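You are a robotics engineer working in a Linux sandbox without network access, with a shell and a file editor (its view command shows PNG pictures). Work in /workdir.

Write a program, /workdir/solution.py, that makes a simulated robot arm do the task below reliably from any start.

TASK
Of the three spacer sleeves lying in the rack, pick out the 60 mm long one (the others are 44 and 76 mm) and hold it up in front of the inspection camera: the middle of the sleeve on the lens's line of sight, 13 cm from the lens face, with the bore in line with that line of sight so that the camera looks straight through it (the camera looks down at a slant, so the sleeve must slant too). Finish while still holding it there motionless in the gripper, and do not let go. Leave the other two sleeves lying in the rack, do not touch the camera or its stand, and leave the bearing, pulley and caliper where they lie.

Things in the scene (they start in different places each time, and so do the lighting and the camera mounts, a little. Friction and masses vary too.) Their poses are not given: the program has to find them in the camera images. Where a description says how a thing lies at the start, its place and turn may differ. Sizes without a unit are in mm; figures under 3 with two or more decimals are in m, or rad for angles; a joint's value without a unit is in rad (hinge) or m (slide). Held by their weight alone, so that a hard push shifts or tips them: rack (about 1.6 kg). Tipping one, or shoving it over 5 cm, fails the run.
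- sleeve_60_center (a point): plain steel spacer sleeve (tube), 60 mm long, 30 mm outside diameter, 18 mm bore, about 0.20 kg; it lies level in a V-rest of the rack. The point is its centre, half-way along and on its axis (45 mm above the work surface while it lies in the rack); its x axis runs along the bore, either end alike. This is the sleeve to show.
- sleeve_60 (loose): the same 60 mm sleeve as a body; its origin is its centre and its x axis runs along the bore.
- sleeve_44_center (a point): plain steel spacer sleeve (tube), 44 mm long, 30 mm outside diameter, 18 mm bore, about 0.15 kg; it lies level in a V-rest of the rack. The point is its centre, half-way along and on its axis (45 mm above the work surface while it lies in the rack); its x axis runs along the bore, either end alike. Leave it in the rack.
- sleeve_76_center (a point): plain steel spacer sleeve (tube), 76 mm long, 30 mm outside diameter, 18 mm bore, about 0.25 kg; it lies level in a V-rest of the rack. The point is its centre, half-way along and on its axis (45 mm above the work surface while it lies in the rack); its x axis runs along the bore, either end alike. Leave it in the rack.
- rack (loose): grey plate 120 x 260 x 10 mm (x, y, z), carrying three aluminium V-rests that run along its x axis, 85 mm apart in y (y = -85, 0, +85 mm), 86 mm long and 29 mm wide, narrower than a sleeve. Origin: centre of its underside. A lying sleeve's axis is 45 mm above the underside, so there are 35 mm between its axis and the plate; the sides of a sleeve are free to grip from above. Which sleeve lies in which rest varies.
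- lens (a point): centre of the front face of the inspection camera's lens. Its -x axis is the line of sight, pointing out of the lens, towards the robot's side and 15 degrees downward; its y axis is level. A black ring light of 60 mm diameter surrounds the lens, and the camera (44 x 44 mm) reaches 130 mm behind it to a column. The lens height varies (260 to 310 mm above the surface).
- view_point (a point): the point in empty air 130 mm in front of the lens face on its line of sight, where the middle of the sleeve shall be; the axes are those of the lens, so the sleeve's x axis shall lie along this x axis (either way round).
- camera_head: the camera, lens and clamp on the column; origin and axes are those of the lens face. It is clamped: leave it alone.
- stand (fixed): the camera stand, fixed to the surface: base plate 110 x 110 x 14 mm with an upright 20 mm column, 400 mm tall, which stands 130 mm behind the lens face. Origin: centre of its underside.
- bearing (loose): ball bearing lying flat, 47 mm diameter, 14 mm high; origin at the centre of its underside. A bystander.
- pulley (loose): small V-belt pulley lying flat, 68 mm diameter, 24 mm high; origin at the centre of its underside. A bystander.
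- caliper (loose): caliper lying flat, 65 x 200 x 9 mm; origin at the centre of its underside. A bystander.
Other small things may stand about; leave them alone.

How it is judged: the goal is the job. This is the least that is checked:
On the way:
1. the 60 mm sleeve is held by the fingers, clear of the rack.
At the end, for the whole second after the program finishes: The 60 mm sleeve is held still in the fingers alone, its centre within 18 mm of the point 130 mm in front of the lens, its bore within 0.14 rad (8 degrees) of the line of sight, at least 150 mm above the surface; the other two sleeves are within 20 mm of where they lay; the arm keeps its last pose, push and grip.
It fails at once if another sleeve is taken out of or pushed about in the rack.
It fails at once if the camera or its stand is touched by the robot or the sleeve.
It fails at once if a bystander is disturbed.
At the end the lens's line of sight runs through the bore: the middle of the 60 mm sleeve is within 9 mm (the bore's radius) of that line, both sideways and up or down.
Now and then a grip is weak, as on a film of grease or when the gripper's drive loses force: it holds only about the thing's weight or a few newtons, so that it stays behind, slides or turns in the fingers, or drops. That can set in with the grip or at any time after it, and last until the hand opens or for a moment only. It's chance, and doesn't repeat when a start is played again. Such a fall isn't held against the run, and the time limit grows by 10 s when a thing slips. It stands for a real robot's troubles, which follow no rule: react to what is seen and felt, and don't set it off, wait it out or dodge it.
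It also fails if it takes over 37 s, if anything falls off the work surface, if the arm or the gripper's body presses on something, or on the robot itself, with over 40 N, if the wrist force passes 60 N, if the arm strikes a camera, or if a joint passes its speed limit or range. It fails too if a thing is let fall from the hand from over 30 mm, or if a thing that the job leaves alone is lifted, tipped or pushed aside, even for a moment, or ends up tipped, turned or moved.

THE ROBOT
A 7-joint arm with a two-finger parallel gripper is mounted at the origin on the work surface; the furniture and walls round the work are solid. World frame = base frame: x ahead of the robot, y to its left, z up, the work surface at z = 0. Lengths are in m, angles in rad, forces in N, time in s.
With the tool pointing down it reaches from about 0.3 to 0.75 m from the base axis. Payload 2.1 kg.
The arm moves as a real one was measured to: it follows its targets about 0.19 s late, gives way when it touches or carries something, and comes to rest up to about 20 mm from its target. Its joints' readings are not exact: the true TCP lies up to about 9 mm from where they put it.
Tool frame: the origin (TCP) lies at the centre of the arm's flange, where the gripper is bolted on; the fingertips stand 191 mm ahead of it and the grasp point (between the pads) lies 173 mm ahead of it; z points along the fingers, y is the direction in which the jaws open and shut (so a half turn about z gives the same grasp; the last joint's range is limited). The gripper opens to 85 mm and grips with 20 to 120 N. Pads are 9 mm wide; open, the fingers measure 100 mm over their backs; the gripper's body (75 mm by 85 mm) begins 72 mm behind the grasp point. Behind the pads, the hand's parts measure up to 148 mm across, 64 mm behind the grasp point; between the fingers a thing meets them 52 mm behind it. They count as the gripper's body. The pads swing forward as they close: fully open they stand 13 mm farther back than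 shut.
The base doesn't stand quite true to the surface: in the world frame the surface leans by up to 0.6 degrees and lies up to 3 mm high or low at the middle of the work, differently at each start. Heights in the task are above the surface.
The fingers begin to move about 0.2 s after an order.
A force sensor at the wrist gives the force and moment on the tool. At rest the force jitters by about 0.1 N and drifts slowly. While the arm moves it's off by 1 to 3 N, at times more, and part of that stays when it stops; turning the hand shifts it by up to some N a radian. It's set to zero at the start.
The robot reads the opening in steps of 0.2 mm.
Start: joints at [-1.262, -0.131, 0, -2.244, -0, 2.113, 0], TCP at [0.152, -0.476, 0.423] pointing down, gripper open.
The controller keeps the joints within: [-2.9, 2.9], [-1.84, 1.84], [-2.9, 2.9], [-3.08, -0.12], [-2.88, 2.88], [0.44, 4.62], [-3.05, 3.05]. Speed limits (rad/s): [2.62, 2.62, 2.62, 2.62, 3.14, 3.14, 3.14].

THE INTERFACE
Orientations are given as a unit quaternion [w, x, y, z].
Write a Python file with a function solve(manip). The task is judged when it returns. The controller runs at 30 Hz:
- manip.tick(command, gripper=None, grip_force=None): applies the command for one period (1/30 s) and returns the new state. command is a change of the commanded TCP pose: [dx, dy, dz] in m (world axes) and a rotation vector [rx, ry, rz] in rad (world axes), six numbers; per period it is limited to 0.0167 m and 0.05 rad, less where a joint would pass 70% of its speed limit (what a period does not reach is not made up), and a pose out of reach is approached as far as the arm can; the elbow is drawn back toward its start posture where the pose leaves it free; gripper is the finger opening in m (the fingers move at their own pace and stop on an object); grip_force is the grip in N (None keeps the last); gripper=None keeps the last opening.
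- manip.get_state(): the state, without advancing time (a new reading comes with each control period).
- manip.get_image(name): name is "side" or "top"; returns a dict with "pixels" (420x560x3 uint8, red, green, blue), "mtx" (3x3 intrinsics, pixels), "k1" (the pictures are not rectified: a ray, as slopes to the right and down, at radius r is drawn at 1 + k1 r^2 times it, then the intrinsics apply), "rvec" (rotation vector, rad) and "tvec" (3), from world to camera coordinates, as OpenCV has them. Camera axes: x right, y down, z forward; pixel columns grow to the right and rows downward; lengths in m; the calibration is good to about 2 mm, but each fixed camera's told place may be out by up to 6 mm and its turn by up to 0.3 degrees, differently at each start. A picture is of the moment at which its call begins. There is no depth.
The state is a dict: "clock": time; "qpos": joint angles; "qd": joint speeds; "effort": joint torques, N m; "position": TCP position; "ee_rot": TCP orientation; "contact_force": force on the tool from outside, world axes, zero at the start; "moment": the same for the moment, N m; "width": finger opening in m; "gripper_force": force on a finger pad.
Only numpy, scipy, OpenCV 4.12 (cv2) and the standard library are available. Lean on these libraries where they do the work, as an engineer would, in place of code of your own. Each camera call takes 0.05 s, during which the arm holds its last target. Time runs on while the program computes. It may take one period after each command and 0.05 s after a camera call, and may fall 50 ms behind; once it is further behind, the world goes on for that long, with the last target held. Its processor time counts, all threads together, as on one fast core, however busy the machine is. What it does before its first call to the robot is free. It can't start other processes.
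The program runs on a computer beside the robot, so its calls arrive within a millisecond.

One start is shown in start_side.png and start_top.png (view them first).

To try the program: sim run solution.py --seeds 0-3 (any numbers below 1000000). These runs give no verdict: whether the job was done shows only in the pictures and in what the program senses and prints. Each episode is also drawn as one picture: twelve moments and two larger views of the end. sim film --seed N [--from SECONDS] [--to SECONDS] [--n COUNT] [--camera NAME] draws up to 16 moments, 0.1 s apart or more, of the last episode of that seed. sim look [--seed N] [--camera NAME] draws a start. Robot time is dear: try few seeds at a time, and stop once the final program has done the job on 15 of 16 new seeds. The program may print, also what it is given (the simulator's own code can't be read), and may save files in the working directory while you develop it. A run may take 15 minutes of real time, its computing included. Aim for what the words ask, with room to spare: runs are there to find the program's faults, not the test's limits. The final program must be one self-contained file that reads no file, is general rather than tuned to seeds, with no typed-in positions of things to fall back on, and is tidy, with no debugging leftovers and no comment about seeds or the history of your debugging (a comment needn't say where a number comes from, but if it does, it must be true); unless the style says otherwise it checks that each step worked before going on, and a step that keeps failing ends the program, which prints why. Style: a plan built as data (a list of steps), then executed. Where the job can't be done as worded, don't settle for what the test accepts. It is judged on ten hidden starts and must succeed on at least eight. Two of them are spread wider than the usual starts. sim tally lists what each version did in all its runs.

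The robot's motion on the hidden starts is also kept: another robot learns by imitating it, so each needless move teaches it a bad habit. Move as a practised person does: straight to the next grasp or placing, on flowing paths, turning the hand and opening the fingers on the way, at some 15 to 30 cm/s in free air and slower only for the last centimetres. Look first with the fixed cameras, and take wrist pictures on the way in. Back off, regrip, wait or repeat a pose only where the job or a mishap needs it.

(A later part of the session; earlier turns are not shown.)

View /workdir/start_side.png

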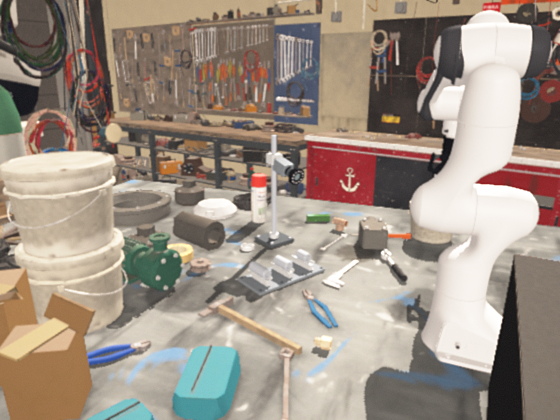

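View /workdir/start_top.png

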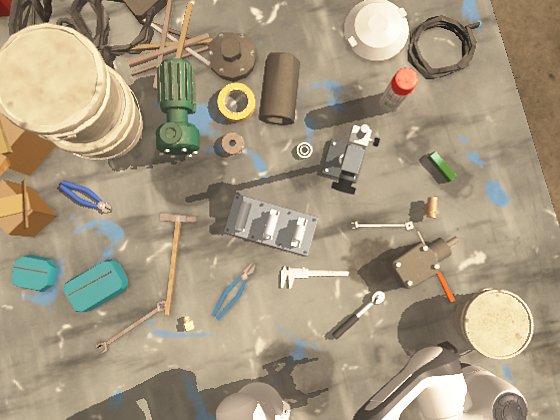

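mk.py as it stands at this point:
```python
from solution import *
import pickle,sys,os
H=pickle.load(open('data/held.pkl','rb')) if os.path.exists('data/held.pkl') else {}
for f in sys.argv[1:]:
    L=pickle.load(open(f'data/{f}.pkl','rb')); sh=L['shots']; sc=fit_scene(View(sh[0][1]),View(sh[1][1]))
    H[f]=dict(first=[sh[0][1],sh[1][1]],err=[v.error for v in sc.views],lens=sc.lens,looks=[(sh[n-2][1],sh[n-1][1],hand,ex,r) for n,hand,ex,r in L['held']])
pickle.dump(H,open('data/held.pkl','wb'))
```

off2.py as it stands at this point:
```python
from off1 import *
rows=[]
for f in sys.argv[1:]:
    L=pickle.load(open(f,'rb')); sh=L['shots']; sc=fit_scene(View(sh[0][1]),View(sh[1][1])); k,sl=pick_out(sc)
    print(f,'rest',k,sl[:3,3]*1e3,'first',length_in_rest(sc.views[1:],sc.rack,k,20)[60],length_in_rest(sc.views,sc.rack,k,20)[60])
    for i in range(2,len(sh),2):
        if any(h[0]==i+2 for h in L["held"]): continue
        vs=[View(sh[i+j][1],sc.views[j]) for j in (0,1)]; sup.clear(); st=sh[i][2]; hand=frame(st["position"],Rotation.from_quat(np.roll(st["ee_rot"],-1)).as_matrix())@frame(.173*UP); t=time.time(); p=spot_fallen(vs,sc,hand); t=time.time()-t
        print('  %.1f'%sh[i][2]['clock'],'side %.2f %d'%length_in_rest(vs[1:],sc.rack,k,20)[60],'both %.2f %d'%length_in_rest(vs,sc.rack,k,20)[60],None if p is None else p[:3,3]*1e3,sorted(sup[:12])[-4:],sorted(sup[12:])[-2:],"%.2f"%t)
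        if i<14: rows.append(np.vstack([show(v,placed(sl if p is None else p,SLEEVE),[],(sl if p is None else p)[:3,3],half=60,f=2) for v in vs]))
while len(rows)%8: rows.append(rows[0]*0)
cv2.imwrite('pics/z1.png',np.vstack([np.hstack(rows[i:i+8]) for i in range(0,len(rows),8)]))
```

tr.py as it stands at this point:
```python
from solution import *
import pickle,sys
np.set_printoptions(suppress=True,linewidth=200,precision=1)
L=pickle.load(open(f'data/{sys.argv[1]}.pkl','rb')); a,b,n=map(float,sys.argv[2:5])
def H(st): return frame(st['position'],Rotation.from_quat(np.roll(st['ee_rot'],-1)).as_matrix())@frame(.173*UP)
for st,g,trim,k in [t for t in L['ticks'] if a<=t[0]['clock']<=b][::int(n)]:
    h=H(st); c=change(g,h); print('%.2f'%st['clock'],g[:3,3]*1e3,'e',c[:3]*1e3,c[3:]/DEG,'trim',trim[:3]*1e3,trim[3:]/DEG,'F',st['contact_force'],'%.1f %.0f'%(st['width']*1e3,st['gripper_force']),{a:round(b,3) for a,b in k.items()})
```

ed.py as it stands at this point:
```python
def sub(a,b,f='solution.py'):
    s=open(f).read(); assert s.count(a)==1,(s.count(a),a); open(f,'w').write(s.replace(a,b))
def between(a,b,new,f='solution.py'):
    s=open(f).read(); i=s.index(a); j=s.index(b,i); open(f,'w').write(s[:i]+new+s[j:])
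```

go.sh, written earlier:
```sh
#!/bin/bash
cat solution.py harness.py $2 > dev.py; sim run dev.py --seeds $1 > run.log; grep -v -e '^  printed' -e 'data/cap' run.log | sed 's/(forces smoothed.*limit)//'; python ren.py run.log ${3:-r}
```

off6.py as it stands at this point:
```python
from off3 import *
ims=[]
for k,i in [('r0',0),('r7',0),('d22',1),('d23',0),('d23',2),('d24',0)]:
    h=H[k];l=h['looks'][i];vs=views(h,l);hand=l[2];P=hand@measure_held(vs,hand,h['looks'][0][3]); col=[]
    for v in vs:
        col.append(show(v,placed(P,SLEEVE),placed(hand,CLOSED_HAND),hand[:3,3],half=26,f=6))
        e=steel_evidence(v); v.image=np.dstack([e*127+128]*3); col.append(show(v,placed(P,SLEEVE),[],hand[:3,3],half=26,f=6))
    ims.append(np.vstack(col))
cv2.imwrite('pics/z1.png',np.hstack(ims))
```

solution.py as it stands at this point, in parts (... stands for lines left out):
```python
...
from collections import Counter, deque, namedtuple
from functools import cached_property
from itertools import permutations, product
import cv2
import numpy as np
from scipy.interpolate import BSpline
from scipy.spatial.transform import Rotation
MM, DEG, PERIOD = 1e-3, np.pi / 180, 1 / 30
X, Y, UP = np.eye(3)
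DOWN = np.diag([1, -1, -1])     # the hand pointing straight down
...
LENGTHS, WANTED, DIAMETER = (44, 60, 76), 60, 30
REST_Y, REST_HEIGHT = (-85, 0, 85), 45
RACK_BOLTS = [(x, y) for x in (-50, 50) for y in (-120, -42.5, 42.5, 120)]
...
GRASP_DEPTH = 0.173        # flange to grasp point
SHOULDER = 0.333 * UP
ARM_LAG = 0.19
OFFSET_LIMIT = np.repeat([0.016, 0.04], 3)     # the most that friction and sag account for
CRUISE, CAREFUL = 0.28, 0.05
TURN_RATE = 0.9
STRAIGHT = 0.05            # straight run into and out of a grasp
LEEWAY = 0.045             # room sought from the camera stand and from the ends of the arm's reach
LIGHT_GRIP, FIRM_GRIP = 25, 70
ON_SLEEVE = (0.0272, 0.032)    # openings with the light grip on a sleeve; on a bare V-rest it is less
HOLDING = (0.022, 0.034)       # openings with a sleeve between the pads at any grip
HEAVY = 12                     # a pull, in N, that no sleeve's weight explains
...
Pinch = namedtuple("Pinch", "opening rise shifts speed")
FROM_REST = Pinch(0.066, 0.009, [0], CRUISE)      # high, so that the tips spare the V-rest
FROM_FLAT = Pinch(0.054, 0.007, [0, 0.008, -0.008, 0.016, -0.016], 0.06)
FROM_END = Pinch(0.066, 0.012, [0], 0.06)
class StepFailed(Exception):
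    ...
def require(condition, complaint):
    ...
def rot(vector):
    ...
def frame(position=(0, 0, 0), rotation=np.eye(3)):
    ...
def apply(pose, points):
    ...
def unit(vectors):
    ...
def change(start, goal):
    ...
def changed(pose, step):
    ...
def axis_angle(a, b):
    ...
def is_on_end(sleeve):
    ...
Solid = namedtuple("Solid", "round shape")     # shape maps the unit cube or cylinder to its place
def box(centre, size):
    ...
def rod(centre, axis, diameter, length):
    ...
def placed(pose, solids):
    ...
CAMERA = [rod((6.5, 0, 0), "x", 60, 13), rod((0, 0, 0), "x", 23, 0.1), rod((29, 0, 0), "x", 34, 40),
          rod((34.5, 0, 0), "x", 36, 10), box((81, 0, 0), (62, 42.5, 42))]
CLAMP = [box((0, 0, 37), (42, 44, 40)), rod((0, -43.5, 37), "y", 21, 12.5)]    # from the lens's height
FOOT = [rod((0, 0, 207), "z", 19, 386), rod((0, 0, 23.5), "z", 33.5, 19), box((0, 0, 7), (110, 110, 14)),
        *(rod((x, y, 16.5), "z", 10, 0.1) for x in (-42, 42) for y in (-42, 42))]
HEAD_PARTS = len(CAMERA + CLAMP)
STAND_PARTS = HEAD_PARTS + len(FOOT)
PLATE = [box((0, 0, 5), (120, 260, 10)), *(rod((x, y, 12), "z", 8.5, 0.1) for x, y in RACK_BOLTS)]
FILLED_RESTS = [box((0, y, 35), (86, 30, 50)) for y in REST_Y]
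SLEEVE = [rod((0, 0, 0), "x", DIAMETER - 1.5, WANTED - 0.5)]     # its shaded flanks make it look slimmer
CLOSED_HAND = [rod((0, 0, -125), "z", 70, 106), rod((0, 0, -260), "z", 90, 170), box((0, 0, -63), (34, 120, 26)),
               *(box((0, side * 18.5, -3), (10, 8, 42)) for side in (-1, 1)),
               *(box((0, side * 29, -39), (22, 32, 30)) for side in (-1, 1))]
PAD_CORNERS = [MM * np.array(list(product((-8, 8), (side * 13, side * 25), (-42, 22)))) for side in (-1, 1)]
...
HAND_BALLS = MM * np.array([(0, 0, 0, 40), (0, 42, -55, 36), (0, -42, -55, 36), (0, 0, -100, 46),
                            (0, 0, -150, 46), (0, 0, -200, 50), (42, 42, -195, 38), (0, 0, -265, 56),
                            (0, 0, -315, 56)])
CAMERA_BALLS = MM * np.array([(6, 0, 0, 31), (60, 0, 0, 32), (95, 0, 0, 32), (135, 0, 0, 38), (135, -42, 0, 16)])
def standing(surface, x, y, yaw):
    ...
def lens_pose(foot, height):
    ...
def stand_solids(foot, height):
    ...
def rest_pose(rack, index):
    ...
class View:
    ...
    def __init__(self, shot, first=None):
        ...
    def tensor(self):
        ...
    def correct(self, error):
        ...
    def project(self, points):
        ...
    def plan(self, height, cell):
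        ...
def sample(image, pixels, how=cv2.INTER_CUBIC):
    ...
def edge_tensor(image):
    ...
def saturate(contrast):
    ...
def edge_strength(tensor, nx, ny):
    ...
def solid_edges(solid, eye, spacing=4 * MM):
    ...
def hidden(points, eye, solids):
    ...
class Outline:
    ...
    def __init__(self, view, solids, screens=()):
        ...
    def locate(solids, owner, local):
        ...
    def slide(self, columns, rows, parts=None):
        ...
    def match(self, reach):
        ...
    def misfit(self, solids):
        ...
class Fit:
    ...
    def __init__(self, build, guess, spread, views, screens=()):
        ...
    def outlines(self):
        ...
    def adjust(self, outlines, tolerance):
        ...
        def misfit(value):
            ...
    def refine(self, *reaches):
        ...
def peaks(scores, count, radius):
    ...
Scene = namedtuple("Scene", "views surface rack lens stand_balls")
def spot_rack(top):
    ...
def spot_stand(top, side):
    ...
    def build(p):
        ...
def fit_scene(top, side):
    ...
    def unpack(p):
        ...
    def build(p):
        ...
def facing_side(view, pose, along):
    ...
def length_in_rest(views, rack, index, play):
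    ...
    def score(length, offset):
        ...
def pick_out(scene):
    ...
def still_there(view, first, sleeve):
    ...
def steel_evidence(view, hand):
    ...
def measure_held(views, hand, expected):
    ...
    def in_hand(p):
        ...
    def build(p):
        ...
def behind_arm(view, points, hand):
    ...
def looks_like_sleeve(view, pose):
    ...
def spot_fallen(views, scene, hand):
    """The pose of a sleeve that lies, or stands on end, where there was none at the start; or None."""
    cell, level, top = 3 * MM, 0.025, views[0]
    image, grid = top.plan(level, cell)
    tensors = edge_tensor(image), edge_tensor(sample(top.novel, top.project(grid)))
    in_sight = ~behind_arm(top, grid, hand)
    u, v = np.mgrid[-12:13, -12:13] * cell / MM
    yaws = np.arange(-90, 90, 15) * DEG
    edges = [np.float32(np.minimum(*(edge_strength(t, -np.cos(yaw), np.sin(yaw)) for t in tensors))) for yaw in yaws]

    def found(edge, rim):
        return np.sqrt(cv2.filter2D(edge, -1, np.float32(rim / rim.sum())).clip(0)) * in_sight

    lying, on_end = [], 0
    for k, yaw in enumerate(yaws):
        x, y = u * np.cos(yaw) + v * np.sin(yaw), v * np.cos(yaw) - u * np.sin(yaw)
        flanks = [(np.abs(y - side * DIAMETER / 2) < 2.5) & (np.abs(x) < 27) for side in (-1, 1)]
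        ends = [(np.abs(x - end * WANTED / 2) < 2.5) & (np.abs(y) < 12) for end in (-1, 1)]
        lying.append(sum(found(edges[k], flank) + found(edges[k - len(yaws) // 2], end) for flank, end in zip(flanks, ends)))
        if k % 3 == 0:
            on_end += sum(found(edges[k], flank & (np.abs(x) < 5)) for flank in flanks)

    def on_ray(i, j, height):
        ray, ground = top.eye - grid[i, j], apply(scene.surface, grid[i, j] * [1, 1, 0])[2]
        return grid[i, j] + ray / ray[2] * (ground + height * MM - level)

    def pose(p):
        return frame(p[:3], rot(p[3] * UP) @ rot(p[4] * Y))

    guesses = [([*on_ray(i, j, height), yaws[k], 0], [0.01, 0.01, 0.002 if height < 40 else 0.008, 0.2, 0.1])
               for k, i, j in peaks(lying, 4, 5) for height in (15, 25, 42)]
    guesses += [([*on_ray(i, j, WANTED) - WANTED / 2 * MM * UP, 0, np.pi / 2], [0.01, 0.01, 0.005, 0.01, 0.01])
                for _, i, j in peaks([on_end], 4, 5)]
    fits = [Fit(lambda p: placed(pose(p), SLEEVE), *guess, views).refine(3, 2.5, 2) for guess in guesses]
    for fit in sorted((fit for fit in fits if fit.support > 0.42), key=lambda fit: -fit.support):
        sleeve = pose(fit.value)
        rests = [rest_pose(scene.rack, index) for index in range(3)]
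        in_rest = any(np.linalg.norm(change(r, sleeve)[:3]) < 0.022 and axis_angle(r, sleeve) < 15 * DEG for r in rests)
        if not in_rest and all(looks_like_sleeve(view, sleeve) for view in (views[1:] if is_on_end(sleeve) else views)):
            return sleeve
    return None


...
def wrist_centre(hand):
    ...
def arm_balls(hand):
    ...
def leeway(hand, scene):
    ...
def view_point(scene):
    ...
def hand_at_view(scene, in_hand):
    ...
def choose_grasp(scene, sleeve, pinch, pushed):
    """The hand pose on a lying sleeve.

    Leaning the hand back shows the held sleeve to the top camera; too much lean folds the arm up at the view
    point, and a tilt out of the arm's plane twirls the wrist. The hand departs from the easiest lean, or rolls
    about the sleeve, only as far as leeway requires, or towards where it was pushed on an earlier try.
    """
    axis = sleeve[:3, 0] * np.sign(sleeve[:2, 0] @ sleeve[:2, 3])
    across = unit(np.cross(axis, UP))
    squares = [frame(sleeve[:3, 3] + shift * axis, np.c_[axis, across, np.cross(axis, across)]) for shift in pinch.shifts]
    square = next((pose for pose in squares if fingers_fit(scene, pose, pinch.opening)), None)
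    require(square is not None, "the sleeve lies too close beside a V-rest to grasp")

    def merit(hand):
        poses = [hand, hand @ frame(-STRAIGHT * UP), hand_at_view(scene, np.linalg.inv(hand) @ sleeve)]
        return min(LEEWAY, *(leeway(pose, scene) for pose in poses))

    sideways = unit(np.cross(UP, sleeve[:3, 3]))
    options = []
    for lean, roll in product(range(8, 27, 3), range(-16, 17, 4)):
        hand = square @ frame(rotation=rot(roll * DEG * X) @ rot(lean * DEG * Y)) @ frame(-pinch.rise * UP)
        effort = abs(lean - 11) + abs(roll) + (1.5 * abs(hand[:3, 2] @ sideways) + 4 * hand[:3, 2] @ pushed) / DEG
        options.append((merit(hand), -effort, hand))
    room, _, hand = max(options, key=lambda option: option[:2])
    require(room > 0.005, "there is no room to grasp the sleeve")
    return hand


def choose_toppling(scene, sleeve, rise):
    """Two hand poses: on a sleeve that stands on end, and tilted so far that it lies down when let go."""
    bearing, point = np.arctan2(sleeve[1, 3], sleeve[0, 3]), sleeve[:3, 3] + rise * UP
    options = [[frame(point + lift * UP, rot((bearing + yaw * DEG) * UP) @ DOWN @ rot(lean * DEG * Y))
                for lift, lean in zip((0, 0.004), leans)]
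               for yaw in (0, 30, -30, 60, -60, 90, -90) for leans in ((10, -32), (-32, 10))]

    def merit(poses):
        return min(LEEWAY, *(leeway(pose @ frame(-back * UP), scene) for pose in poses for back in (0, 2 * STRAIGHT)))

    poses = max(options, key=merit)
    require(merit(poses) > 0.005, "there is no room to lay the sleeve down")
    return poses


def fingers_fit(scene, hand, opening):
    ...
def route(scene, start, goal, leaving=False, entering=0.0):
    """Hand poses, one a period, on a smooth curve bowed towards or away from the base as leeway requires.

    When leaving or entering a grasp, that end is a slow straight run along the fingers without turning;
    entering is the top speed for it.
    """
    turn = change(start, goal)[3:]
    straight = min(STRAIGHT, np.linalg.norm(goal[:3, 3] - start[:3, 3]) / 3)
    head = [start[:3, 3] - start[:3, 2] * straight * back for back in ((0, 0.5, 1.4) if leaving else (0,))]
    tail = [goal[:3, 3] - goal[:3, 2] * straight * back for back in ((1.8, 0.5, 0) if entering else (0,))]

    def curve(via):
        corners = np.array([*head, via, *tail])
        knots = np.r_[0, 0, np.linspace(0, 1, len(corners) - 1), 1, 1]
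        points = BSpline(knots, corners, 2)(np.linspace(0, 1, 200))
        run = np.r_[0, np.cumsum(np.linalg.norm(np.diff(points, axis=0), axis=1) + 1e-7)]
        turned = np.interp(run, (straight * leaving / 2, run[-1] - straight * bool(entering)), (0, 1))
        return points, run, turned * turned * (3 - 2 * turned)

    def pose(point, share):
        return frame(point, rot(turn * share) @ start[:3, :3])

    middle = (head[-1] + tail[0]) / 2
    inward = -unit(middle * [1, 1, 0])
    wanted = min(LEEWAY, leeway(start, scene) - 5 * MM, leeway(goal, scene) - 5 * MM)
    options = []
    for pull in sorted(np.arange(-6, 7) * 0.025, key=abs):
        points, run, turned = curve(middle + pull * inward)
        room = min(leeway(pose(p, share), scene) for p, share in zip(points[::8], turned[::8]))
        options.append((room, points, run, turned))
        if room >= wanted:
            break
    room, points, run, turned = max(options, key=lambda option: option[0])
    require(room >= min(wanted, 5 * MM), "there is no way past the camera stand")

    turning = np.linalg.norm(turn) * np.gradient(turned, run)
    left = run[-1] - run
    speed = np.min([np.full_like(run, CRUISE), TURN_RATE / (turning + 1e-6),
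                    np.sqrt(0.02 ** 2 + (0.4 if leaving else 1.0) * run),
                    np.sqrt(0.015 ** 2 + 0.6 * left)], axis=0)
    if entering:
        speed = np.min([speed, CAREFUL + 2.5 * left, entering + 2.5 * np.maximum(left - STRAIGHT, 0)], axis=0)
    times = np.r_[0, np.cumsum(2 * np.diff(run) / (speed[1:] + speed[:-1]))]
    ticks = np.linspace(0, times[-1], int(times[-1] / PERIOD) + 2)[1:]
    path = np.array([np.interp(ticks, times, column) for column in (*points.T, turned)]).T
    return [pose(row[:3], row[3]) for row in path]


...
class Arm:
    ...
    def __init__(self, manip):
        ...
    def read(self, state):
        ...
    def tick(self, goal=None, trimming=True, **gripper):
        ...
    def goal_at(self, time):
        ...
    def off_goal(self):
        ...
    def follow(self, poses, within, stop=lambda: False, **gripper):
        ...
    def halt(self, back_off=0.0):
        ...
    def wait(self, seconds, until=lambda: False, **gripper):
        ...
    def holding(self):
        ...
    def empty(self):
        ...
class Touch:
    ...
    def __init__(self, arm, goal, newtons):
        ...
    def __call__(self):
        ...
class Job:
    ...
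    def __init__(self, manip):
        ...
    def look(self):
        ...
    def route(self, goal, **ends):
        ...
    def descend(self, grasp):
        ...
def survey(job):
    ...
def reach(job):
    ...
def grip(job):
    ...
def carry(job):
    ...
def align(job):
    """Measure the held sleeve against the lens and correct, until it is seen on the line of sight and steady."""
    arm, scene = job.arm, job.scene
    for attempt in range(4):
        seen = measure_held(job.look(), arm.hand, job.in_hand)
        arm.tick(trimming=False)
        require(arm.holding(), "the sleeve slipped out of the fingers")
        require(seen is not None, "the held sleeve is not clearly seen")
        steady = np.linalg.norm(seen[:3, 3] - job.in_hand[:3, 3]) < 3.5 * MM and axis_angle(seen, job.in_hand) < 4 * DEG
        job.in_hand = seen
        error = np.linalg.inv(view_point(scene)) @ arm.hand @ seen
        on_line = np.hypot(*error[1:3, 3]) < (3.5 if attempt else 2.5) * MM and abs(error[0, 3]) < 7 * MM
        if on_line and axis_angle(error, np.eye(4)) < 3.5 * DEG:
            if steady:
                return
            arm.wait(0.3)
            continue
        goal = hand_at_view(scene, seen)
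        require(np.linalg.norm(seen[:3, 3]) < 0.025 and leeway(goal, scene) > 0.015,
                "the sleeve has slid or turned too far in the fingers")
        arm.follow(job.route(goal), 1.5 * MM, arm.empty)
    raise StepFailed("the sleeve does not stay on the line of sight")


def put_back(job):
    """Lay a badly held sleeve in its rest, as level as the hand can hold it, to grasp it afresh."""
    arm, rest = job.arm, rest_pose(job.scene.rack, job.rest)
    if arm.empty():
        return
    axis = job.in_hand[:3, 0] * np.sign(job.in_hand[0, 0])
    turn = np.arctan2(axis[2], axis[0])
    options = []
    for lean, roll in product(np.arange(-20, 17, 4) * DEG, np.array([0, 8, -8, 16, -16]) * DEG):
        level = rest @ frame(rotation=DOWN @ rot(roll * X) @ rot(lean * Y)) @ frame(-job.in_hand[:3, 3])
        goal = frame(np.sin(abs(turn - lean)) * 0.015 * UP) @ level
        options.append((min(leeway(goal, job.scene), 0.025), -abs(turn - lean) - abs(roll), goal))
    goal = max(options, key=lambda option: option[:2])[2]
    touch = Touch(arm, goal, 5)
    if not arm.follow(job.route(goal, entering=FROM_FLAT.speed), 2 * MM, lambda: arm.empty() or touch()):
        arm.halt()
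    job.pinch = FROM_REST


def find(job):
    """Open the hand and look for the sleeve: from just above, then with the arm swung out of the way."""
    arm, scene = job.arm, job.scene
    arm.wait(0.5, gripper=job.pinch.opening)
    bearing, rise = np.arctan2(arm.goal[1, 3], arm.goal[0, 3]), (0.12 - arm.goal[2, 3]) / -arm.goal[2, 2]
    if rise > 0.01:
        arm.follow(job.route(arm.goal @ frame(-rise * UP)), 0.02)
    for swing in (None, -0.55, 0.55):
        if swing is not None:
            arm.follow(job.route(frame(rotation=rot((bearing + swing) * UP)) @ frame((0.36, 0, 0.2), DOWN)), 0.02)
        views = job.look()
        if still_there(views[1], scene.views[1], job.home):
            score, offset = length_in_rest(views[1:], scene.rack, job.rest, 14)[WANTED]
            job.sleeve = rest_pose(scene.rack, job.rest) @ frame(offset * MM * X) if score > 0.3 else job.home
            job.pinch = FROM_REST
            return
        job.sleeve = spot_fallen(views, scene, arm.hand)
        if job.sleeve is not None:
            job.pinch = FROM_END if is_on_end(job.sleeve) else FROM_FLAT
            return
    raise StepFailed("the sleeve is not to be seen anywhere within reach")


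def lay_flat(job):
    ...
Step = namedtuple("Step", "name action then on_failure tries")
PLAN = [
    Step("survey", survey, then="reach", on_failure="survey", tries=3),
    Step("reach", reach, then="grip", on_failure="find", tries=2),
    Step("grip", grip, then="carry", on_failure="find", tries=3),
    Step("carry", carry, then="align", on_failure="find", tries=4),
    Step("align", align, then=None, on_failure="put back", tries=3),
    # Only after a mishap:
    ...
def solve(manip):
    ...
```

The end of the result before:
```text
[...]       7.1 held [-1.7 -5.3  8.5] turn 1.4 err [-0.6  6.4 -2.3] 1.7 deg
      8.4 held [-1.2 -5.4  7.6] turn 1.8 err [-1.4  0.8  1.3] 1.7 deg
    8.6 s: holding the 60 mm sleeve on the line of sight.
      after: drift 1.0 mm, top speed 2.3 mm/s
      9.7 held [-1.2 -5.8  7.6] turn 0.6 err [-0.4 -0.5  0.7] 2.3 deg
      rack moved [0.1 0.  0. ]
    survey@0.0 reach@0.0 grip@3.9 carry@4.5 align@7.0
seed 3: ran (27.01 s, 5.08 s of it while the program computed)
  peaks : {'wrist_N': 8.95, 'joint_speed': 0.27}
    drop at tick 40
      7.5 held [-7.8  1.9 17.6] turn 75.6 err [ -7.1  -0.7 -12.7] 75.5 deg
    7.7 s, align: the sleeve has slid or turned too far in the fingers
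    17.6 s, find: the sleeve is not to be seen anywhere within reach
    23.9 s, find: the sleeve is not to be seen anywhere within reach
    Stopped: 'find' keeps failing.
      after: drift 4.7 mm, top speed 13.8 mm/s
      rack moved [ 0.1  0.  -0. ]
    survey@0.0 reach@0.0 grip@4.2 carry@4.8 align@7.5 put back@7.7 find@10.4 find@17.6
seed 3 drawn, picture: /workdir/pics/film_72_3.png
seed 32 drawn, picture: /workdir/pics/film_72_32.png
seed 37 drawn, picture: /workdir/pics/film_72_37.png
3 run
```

```bash
cd /workdir; export OMP_NUM_THREADS=1; python mk.py w3 w32 d27; sed -i "s/for k,i in \[.*\]:/for k,i in [('w3',0),('w32',0),('d27',0)]:/; s/steel_evidence(v)/steel_evidence(v,hand)/; s/z1.png/z2.png/" off6.py; python off6.py; python off2.py data/w3.pkl data/w32.pkl data/d27.pkl | cut -c1-120; python tr.py w3 9.4 11.2 3 | cut -c1-150
```

View /workdir/pics/z1.png

View /workdir/pics/z2.png

```text
data/w3.pkl rest 1 [469.2  59.6  43.4] first (np.float64(0.7825920342210027), 2) (np.float64(0.6935676680737745), 0)
  11.4 side 0.52 -14 both 0.24 -15 None [0.22, 0.25, 0.31, 0.31] [0.08, 0.4] 1.05
  14.7 side 0.42 -15 both 0.39 -15 None [0.22, 0.25, 0.25, 0.37] [0.36, 0.39] 1.00
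  17.5 side 0.44 -15 both 0.41 -15 None [0.17, 0.17, 0.19, 0.25] [0.2, 0.31] 1.01
  18.8 side 0.44 -15 both 0.42 -15 None [0.19, 0.19, 0.24, 0.27] [0.25, 0.32] 1.09
  20.8 side 0.54 -15 both 0.39 -15 None [0.27, 0.34, 0.42, 0.46] [0.1, 0.27] 1.10
  23.8 side 0.45 -15 both 0.42 -15 None [0.12, 0.14, 0.14, 0.17] [0.17, 0.34] 1.08
  25.6 side 0.45 -16 both 0.38 -15 None [0.2, 0.2, 0.27, 0.32] [0.24, 0.25] 1.05
data/w32.pkl rest 2 [586.6 171.1  45. ] first (np.float64(0.7237033955439256), 0) (np.float64(0.7261381731584875), 1)
  12.7 side 0.10 -20 both 0.11 -16 None [0.29, 0.29, 0.31, 0.34] [0.19, 0.34] 1.05
  15.7 side 0.06 -20 both 0.17 -15 [713.3 195.8  15.7] [0.31, 0.37, 0.37, 0.51] [0.19, 0.19] 1.07
data/d27.pkl rest 2 [572.5  75.2  44.6] first (np.float64(0.4391246736828349), 4) (np.float64(0.6526101806839337), 4)
  6.6 side 0.07 -14 both 0.22 -13 None [0.31, 0.32, 0.34, 0.38] [0.14, 0.2] 1.06
  9.1 side 0.09 -14 both 0.23 -13 [498.   51.5  25.7] [0.31, 0.31, 0.39, 0.58] [0.31, 0.32] 1.07
  21.1 side 0.29 5 both 0.17 18 None [0.39, 0.44, 0.44, 0.49] [0.22, 0.29] 1.19
  23.7 side 0.29 6 both 0.46 2 None [0.46, 0.46, 0.49, 0.6] [0.36, 0.36] 1.12
  26.7 side 0.34 5 both 0.49 2 None [0.47, 0.49, 0.52, 0.56] [0.39, 0.44] 1.18
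  28.0 side 0.34 4 both 0.50 2 None [0.46, 0.46, 0.52, 0.54] [0.32, 0.37] 1.05
  30.2 side 0.30 4 both 0.51 2 None [0.36, 0.42, 0.52, 0.53] [0.29, 0.37] 1.09
  33.4 side 0.32 4 both 0.48 2 None [0.47, 0.49, 0.56, 0.57] [0.39, 0.41] 1.08
  35.2 side 0.34 4 both 0.47 3 None [0.49, 0.53, 0.54, 0.62] [0.32, 0.46] 1.03
9.41 [456.4  57.3 128.9] e [-12.   -2.8  15. ] [ 0.1  0.3 -1.4] trim [ 6.9  0.6 -1.2] [-0.1 -0.2  0.8] F [-2.4  0.1 -1.8] 27.0 70 {}
9.51 [458.1  57.9 122.8] e [-10.3  -0.9   9.7] [-0.   0.6 -0.6] trim [ 7.5  0.4 -0.3] [-0.  -0.4  0.7] F [-0.9 -0.4 -2. ] 27.0 70 {}
9.61 [459.7  58.4 117.1] e [-8.7 -1.2  6.7] [-0.1  0.7 -0.3] trim [8.1 0.5 0.9] [-0.  -0.5  0.7] F [-2.  -0.4 -2.2] 27.0 70 {}
9.71 [461.3  59.  111.4] e [-7.4 -1.9  6.4] [-0.1  0.7 -0.2] trim [8.6 0.8 1.9] [ 0.  -0.7  0.6] F [-2.2 -0.5 -2.2] 27.0 70 {}
9.81 [462.8  59.5 105.7] e [-6.3 -2.   7.8] [-0.   0.5 -0.2] trim [8.8 1.1 2.1] [ 0.  -0.8  0.6] F [-1.8 -0.2 -2.1] 27.0 70 {}
9.91 [464.4  60.1 100. ] e [-5.8 -1.6  9.6] [ 0.1  0.3 -0.1] trim [8.9 1.2 1.6] [ 0.  -0.8  0.6] F [-1.7 -0.3 -1.4] 27.0 70 {}
10.01 [466.   60.6  94.3] e [-5.7 -0.9 10.8] [ 0.1  0.2 -0.1] trim [9.1 1.  0.9] [-0.  -0.8  0.6] F [-1.9 -0.3 -2.2] 27.0 70 {}
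10.11 [467.6  61.2  88.6] e [-5.7 -0.5 11.1] [ 0.2  0.2 -0.1] trim [9.4 0.8 0.3] [-0.1 -0.7  0.6] F [-2.1  0.4 -2.2] 27.0 70 {}
10.21 [469.2  61.7  82.9] e [-5.8 -0.9 10.7] [ 0.2  0.2 -0.1] trim [ 9.7  0.6 -0.1] [-0.1 -0.8  0.6] F [-1.8 -0.1 -2. ] 27.0 70 {}
10.31 [470.5  62.2  78.2] e [-5.3 -1.8  9.2] [ 0.1  0.3 -0.2] trim [ 9.9  0.9 -0.2] [-0.2 -0.8  0.6] F [-2.8 -0.7 -1.7] 27.0 70 {}
10.41 [466.4  60.4  86.1] e [3.8 1.  0.4] [ 0.1 -0.5  0. ] trim [0. 0. 0.] [0. 0. 0.] F [-3.7  0.3  4.5] 27.0 71 {'gripper': 0.066}
10.51 [466.4  60.4  86.1] e [5.2 1.6 0.6] [ 0.1 -0.6  0. ] trim [0. 0. 0.] [0. 0. 0.] F [-2.8  0.8  3.5] 27.0 70 {'gripper': 0.066}
10.61 [466.4  60.4  86.1] e [5.1 1.5 0.5] [ 0.1 -0.6  0. ] trim [0. 0. 0.] [0. 0. 0.] F [-1.9 -0.5 -0.6] 30.7 0 {'gripper': 0.066}
10.71 [466.4  60.4  86.1] e [ 3.8  1.3 -0.4] [ 0.1 -0.4  0. ] trim [0. 0. 0.] [0. 0. 0.] F [-1.7 -0.2 -0.5] 45.5 0 {'gripper': 0.066}
10.81 [466.4  60.4  86.1] e [ 2.9  1.2 -1.1] [ 0.1 -0.3  0. ] trim [0. 0. 0.] [0. 0. 0.] F [-2.1 -0.  -0.4] 60.6 0 {'gripper': 0.066}
10.91 [466.1  60.3  87. ] e [ 2.9  1.2 -2.1] [ 0.1 -0.3  0. ] trim [0. 0. 0.] [0. 0. 0.] F [-1.8 -0.3 -0.2] 66.0 0 {}
11.01 [464.5  59.7  92.9] e [ 4.5  1.8 -8. ] [ 0.1 -0.3  0.1] trim [-1.7 -0.7  0.8] [-0.1  0.2 -0. ] F [-1.7 -0.3 -0.4] 66.0 0 {}
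11.11 [461.8  58.7 102.9] e [  7.4   3.  -17.7] [-0.2 -0.3  0.5] trim [-2.7 -1.2  2. ] [-0.   0.3 -0.2] F [-1.9 -0.2 -0.8] 66.0 0 {}
```

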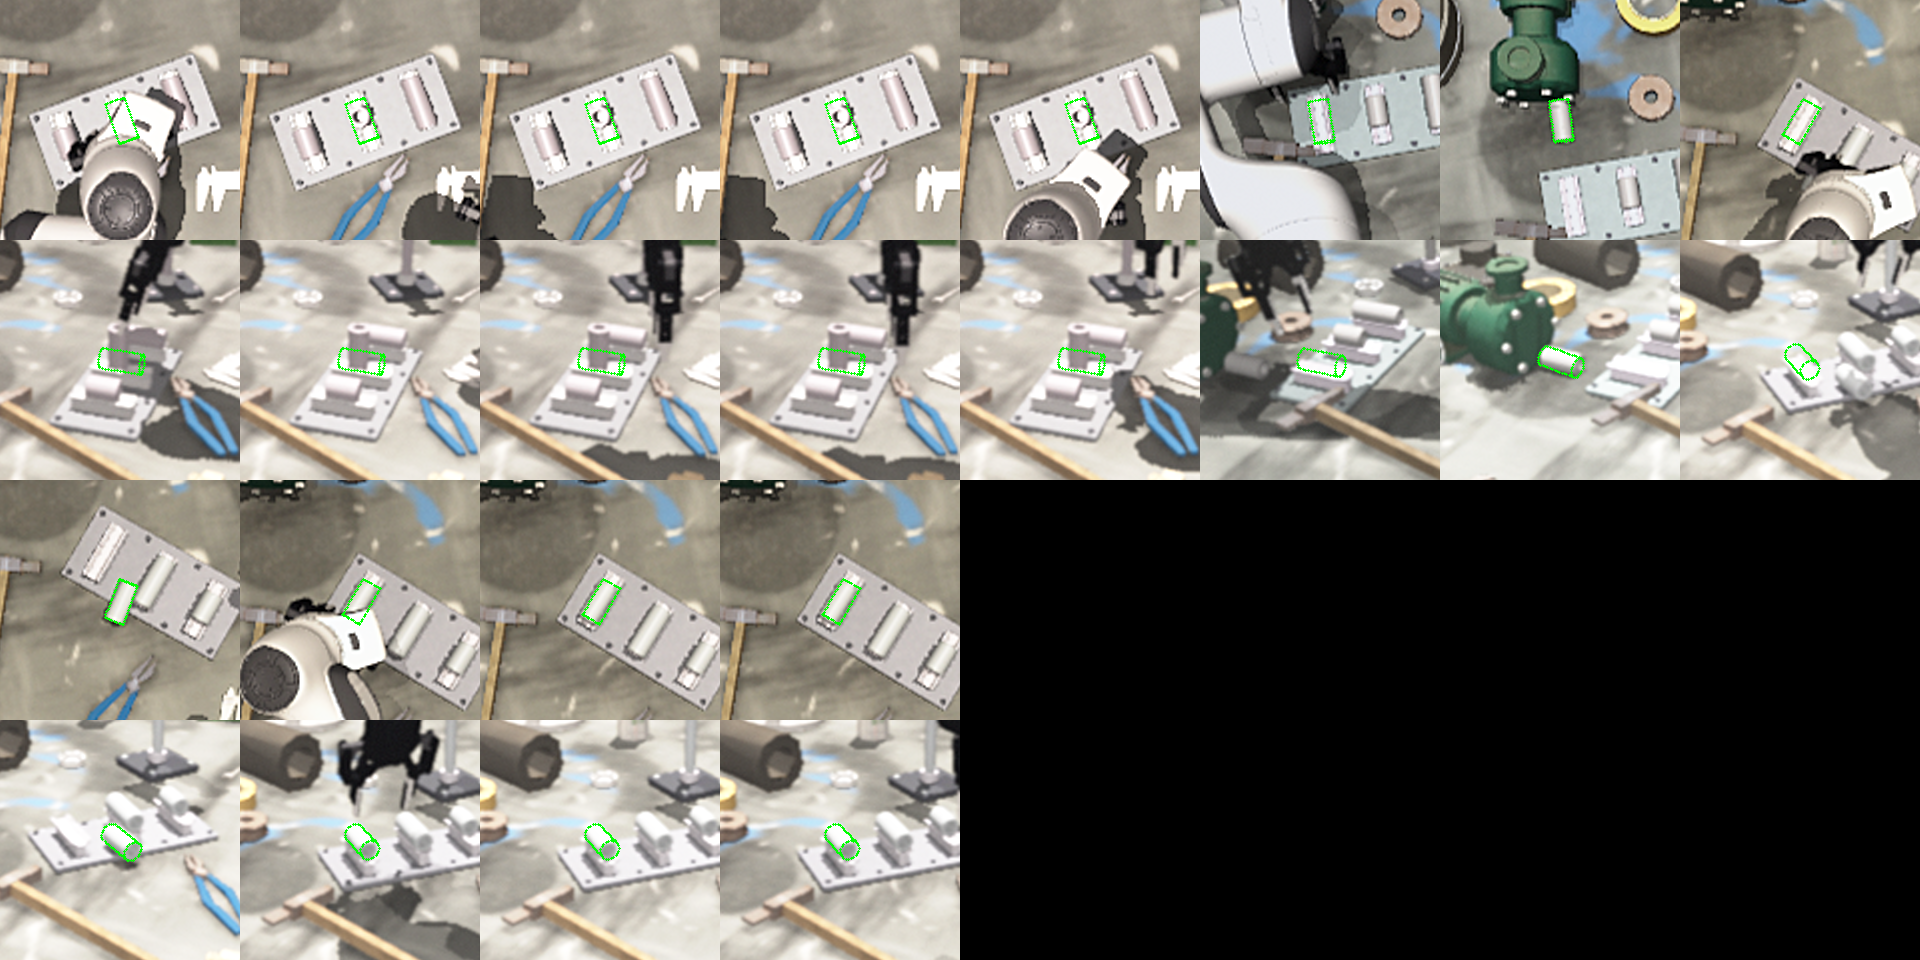

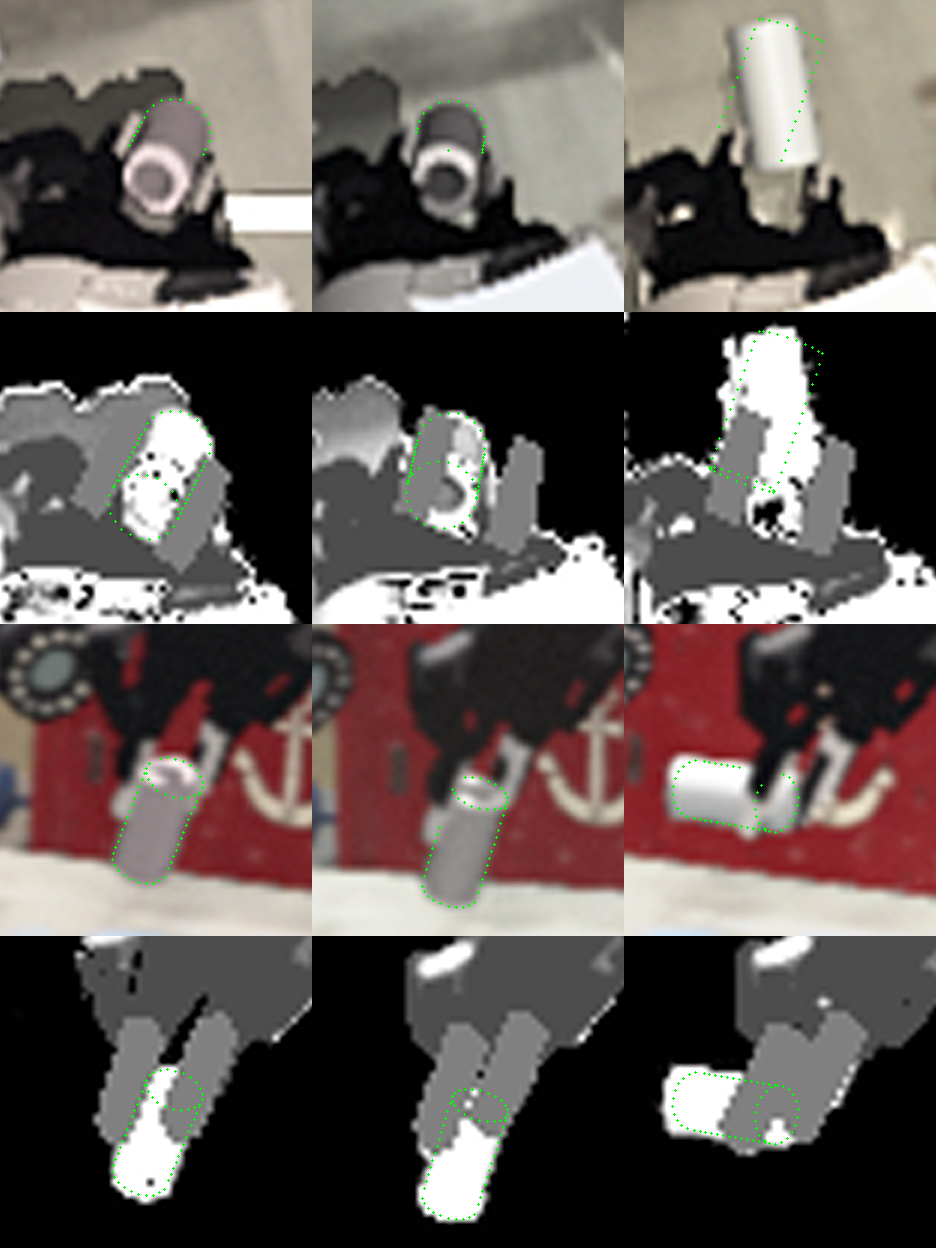

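```bash
cd /workdir; export OMP_NUM_THREADS=1; python - <<'E'
from ed import *
between('    options = []\n    for lean, roll in product(np.arange(-20','    touch = Touch(arm, goal, 5)','''    options = []
    for lean, roll in product(np.arange(-36, 17, 4) * DEG, np.array([0, 8, -8, 16, -16]) * DEG):
        slope = (turn - lean + np.pi / 2) % np.pi - np.pi / 2
        level = rest @ frame(rotation=DOWN @ rot(roll * X) @ rot(lean * Y)) @ frame(-job.in_hand[:3, 3])
        topple = np.sign(slope) * 0.025 * np.sin(slope) ** 4      # how far it moves along the rest as it lies down
        goal = frame(np.sin(abs(slope)) * 0.015 * UP + topple * rest[:3, 0]) @ level
        options.append((min(leeway(goal, job.scene), 0.025), -abs(slope) - abs(roll), goal))
    goal = max(options, key=lambda option: option[:2])[2]
''')
between('    guesses += [([*on_ray(i, j, WANTED)','    fits = [Fit','''    guesses += [([*on_ray(i, j, floor + WANTED) - WANTED / 2 * MM * UP, 0, np.pi / 2], [0.01, 0.01, 0.005, 0.01, 0.01])
                for _, i, j in peaks([on_end], 4, 5) for floor in (0, 10, 37)]
''')
sub("    bearing, point = np.arctan2(sleeve[1, 3], sleeve[0, 3]), sleeve[:3, 3] + rise * UP","    along_rests, point = np.arctan2(scene.rack[1, 0], scene.rack[0, 0]), sleeve[:3, 3] + rise * UP")
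sub("rot((bearing + yaw * DEG) * UP)","rot((along_rests + yaw * DEG) * UP)")
between('        if still_there(views[1]','        job.sleeve = spot_fallen','''        clear = not behind_arm(views[0], rest[:3, 3], arm.hand)
        score, offset = length_in_rest(views if clear else views[1:], scene.rack, job.rest, 12)[WANTED]
        if still_there(views[1], scene.views[1], job.home) or (clear and score > 0.44):
            job.sleeve, job.pinch = rest @ frame(offset * MM * X) if score > 0.3 else job.home, FROM_REST
            return
''')
sub('''    arm, scene = job.arm, job.scene
    arm.wait(0.5''','''    arm, scene, rest = job.arm, job.scene, rest_pose(job.scene.rack, job.rest)
    arm.wait(0.5''')
E
sed -i 's/length_in_rest(\(vs[^,]*\),sc.rack,k,20)/length_in_rest(\1,sc.rack,k,12)/g' off2.py; python off2.py data/w3.pkl data/d2[0378].pkl| cut -c1-80; ./go.sh 32,3,8 i2.py w; (cat inj_drop.py; echo '_TICKS,_W,_N=[2,8],.031,14') > i3.py; ./go.sh 42,43 i3.py b
```

```text
data/w3.pkl rest 1 [469.2  59.6  43.4] first (np.float64(0.7825920342210027), 2)
  11.4 side 0.15 -12 both -0.04 -12 None [0.22, 0.25, 0.31, 0.31] [0.37, 0.4] 1.
  14.7 side 0.13 -12 both 0.05 -12 None [0.22, 0.25, 0.25, 0.37] [0.36, 0.39] 1.
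  17.5 side 0.20 -12 both 0.09 -12 None [0.17, 0.17, 0.19, 0.25] [0.31, 0.44] 1.
  18.8 side 0.17 -12 both 0.07 -12 None [0.19, 0.19, 0.24, 0.27] [0.32, 0.41] 1.
  20.8 side 0.14 -12 both 0.16 -12 None [0.27, 0.34, 0.42, 0.46] [0.36, 0.42] 1.
  23.8 side 0.18 -12 both 0.09 -12 None [0.12, 0.14, 0.14, 0.17] [0.34, 0.44] 1.
  25.6 side 0.18 -12 both 0.09 -12 None [0.2, 0.2, 0.27, 0.32] [0.39, 0.39] 1.65
data/d20.pkl rest 2 [612.6  18.8  45.2] first (np.float64(0.293563363340398), 0)
  7.5 side -0.10 0 both 0.19 10 None [0.27, 0.29, 0.32, 0.36] [0.19, 0.2] 1.26
  11.1 side -0.08 0 both 0.21 10 [ 477.2 -228.3   33.1] [0.22, 0.25, 0.31, 0.37]
  18.6 side -0.14 -7 both 0.15 10 None [0.31, 0.31, 0.31, 0.37] [0.27, 0.36] 1.6
  21.6 side -0.07 0 both 0.20 10 [ 478.8 -223.5   17.9] [0.32, 0.36, 0.46, 0.63]
data/d23.pkl rest 0 [527.7 -22.9  44.3] first (np.float64(0.5058541959953822), -
  7.2 side -0.04 4 both 0.21 10 [ 510.8 -111.4   16.2] [0.36, 0.37, 0.39, 0.73] 
data/d27.pkl rest 2 [572.5  75.2  44.6] first (np.float64(0.4391246736828349), 4
  6.6 side 0.01 -12 both 0.20 -12 None [0.31, 0.32, 0.34, 0.38] [0.2, 0.31] 1.44
  9.1 side 0.03 -12 both 0.22 -12 [498.   51.5  25.7] [0.31, 0.31, 0.39, 0.58] [
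  21.1 side 0.29 5 both 0.15 1 None [0.39, 0.44, 0.44, 0.49] [0.29, 0.34] 1.24
  23.7 side 0.29 6 both 0.46 2 None [0.46, 0.46, 0.49, 0.6] [0.36, 0.36] 1.17
  26.7 side 0.34 5 both 0.49 2 None [0.47, 0.49, 0.52, 0.56] [0.44, 0.49] 1.30
  28.0 side 0.34 4 both 0.50 2 None [0.46, 0.46, 0.52, 0.54] [0.37, 0.41] 1.08
  30.2 side 0.30 4 both 0.51 2 None [0.36, 0.42, 0.52, 0.53] [0.32, 0.37] 1.31
  33.4 side 0.32 4 both 0.48 2 None [0.47, 0.49, 0.56, 0.57] [0.39, 0.41] 1.29
  35.2 side 0.34 4 both 0.47 3 None [0.49, 0.53, 0.54, 0.62] [0.36, 0.46] 1.36
data/d28.pkl rest 1 [629.7 -59.9  44.5] first (np.float64(0.5645953223449862), 1
  6.3 side 0.13 -10 both 0.14 -10 None [0.22, 0.22, 0.34, 0.36] [0.22, 0.27] 1.5
  8.9 side 0.13 -9 both 0.13 -10 [ 419.4 -137.    13.6] [0.27, 0.34, 0.37, 0.51]
seed 32: ran (11.02 s, 0.66 s of it while the program computed)
  peaks : {'wrist_N': 7.44, 'joint_speed': 0.26}
    drop at tick 30
      8.3 held [-15.1  -8.7  23. ] turn 83.3 err [-14.1   9.2 -19.8] 83.3 deg
    8.5 s, align: the sleeve has slid or turned too far in the fingers
    8.5 s, put back: there is no way past the camera stand
    Stopped: 'put back' keeps failing.
      after: drift 1.2 mm, top speed 3.9 mm/s
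      9.5 held [-14.8  -8.3  23.2] turn 0.2 err [-13.6   7.2 -18.5] 83.4 deg
      rack moved [ 0.1  3.8 -0. ]
    survey@0.0 reach@0.0 grip@4.6 carry@5.2 align@8.2 put back@8.5
seed 3: ran (23.71 s, 1.44 s of it while the program computed)
  peaks : {'wrist_N': 6.19, 'joint_speed': 0.44}
    drop at tick 40
      7.5 held [-7.8  1.8 17.7] turn 75.8 err [ -7.   -0.6 -12.8] 75.7 deg
    7.7 s, align: the sleeve has slid or turned too far in the fingers
      20.5 held [4.6 1.7 6.8] turn 0.2 err [2.9 0.1 0.4] 0.4 deg
      21.0 held [4.7 1.7 7. ] turn 0.1 err [ 3.2 -0.5  0.6] 0.4 deg
    21.2 s: holding the 60 mm sleeve on the line of sight.
      after: drift 1.0 mm, top speed 1.7 mm/s
      22.2 held [4.5 1.5 6.7] turn 0.2 err [ 3.4 -1.5  0.9] 0.3 deg
      rack moved [ 0.1 -0.2 -0. ]
    survey@0.0 reach@0.0 grip@4.1 carry@4.8 align@7.4 put back@7.7 find@10.8 lay flat@14.8 reach@14.8 grip@17.1 carry@17.8 align@20.4
seed 8: ran (26.3 s, 1.57 s of it while the program computed)
  peaks : {'wrist_N': 5.69, 'joint_speed': 0.42}
    drop at tick 40
      8.4 held [-5.8  5.6 21.6] turn 80.4 err [ -4.2  -5.4 -16. ] 80.2 deg
    8.6 s, align: the sleeve has slid or turned too far in the fingers
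      22.3 held [6.5 4.  8.5] turn 2.5 err [ 5.8 -3.8 -0.7] 2.2 deg
      23.6 held [6.9 5.3 8.5] turn 0.7 err [ 0.5 -1.3  1.6] 0.6 deg
    23.8 s: holding the 60 mm sleeve on the line of sight.
      after: drift 0.6 mm, top speed 1.7 mm/s
      24.8 held [6.6 5.  8.2] turn 0.3 err [-0.8 -0.   1.8] 0.9 deg
      rack moved [-0. -0. -0.]
    survey@0.0 reach@0.0 grip@4.7 carry@5.3 align@8.4 put back@8.6 find@12.3 lay flat@16.3 reach@16.3 grip@18.5 carry@19.2 align@22.2
seed 3 drawn, picture: /workdir/pics/film_75_3.png
seed 8 drawn, picture: /workdir/pics/film_75_8.png
seed 32 drawn, picture: /workdir/pics/film_75_32.png
3 run
seed 42: ran (14.47 s, 0.87 s of it while the program computed)
  peaks : {'wrist_N': 6.64, 'joint_speed': 0.26}
    drop at tick 8
    6.0 s, carry: the sleeve slipped out of the fingers
      11.2 held [4.  0.2 7.7] turn 0.2 err [4.7 2.2 0.3] 1.1 deg
      11.7 held [3.8 0.4 7.2] turn 0.4 err [3.4 0.9 0.7] 0.9 deg
    11.9 s: holding the 60 mm sleeve on the line of sight.
      after: drift 2.2 mm, top speed 3.2 mm/s
      13.0 held [3.5 0.4 7.4] turn 0.2 err [ 2.7 -1.9  0.5] 0.9 deg
      rack moved [ 0.4 -0.3 -0. ]
    survey@0.0 reach@0.0 grip@4.3 carry@5.0 find@6.0 lay flat@6.5 reach@6.5 grip@8.0 carry@8.6 align@11.1
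seed 43: ran (15.02 s, 1.08 s of it while the program computed)
  peaks : {'wrist_N': 3.65, 'joint_speed': 0.3}
    drop at tick 8
    6.0 s, carry: the sleeve slipped out of the fingers
      11.2 held [ 2.8 -2.1  8.7] turn 0.6 err [ 2.1  3.7 -2.1] 0.7 deg
      12.4 held [ 2.9 -1.5  9. ] turn 0.3 err [-1.  -1.3 -0.3] 0.2 deg
    12.5 s: holding the 60 mm sleeve on the line of sight.
      after: drift 0.6 mm, top speed 1.3 mm/s
      13.6 held [ 3.  -1.5  9.1] turn 0.4 err [-0.5 -1.2  0.8] 0.7 deg
      rack moved [ 0.  -0.1  0. ]
    survey@0.0 reach@0.0 grip@4.3 carry@5.0 find@6.0 lay flat@6.5 reach@6.5 grip@8.0 carry@8.7 align@11.2
seed 42 drawn, picture: /workdir/pics/film_77_42.png
seed 43 drawn, picture: /workdir/pics/film_77_43.png
2 run
```

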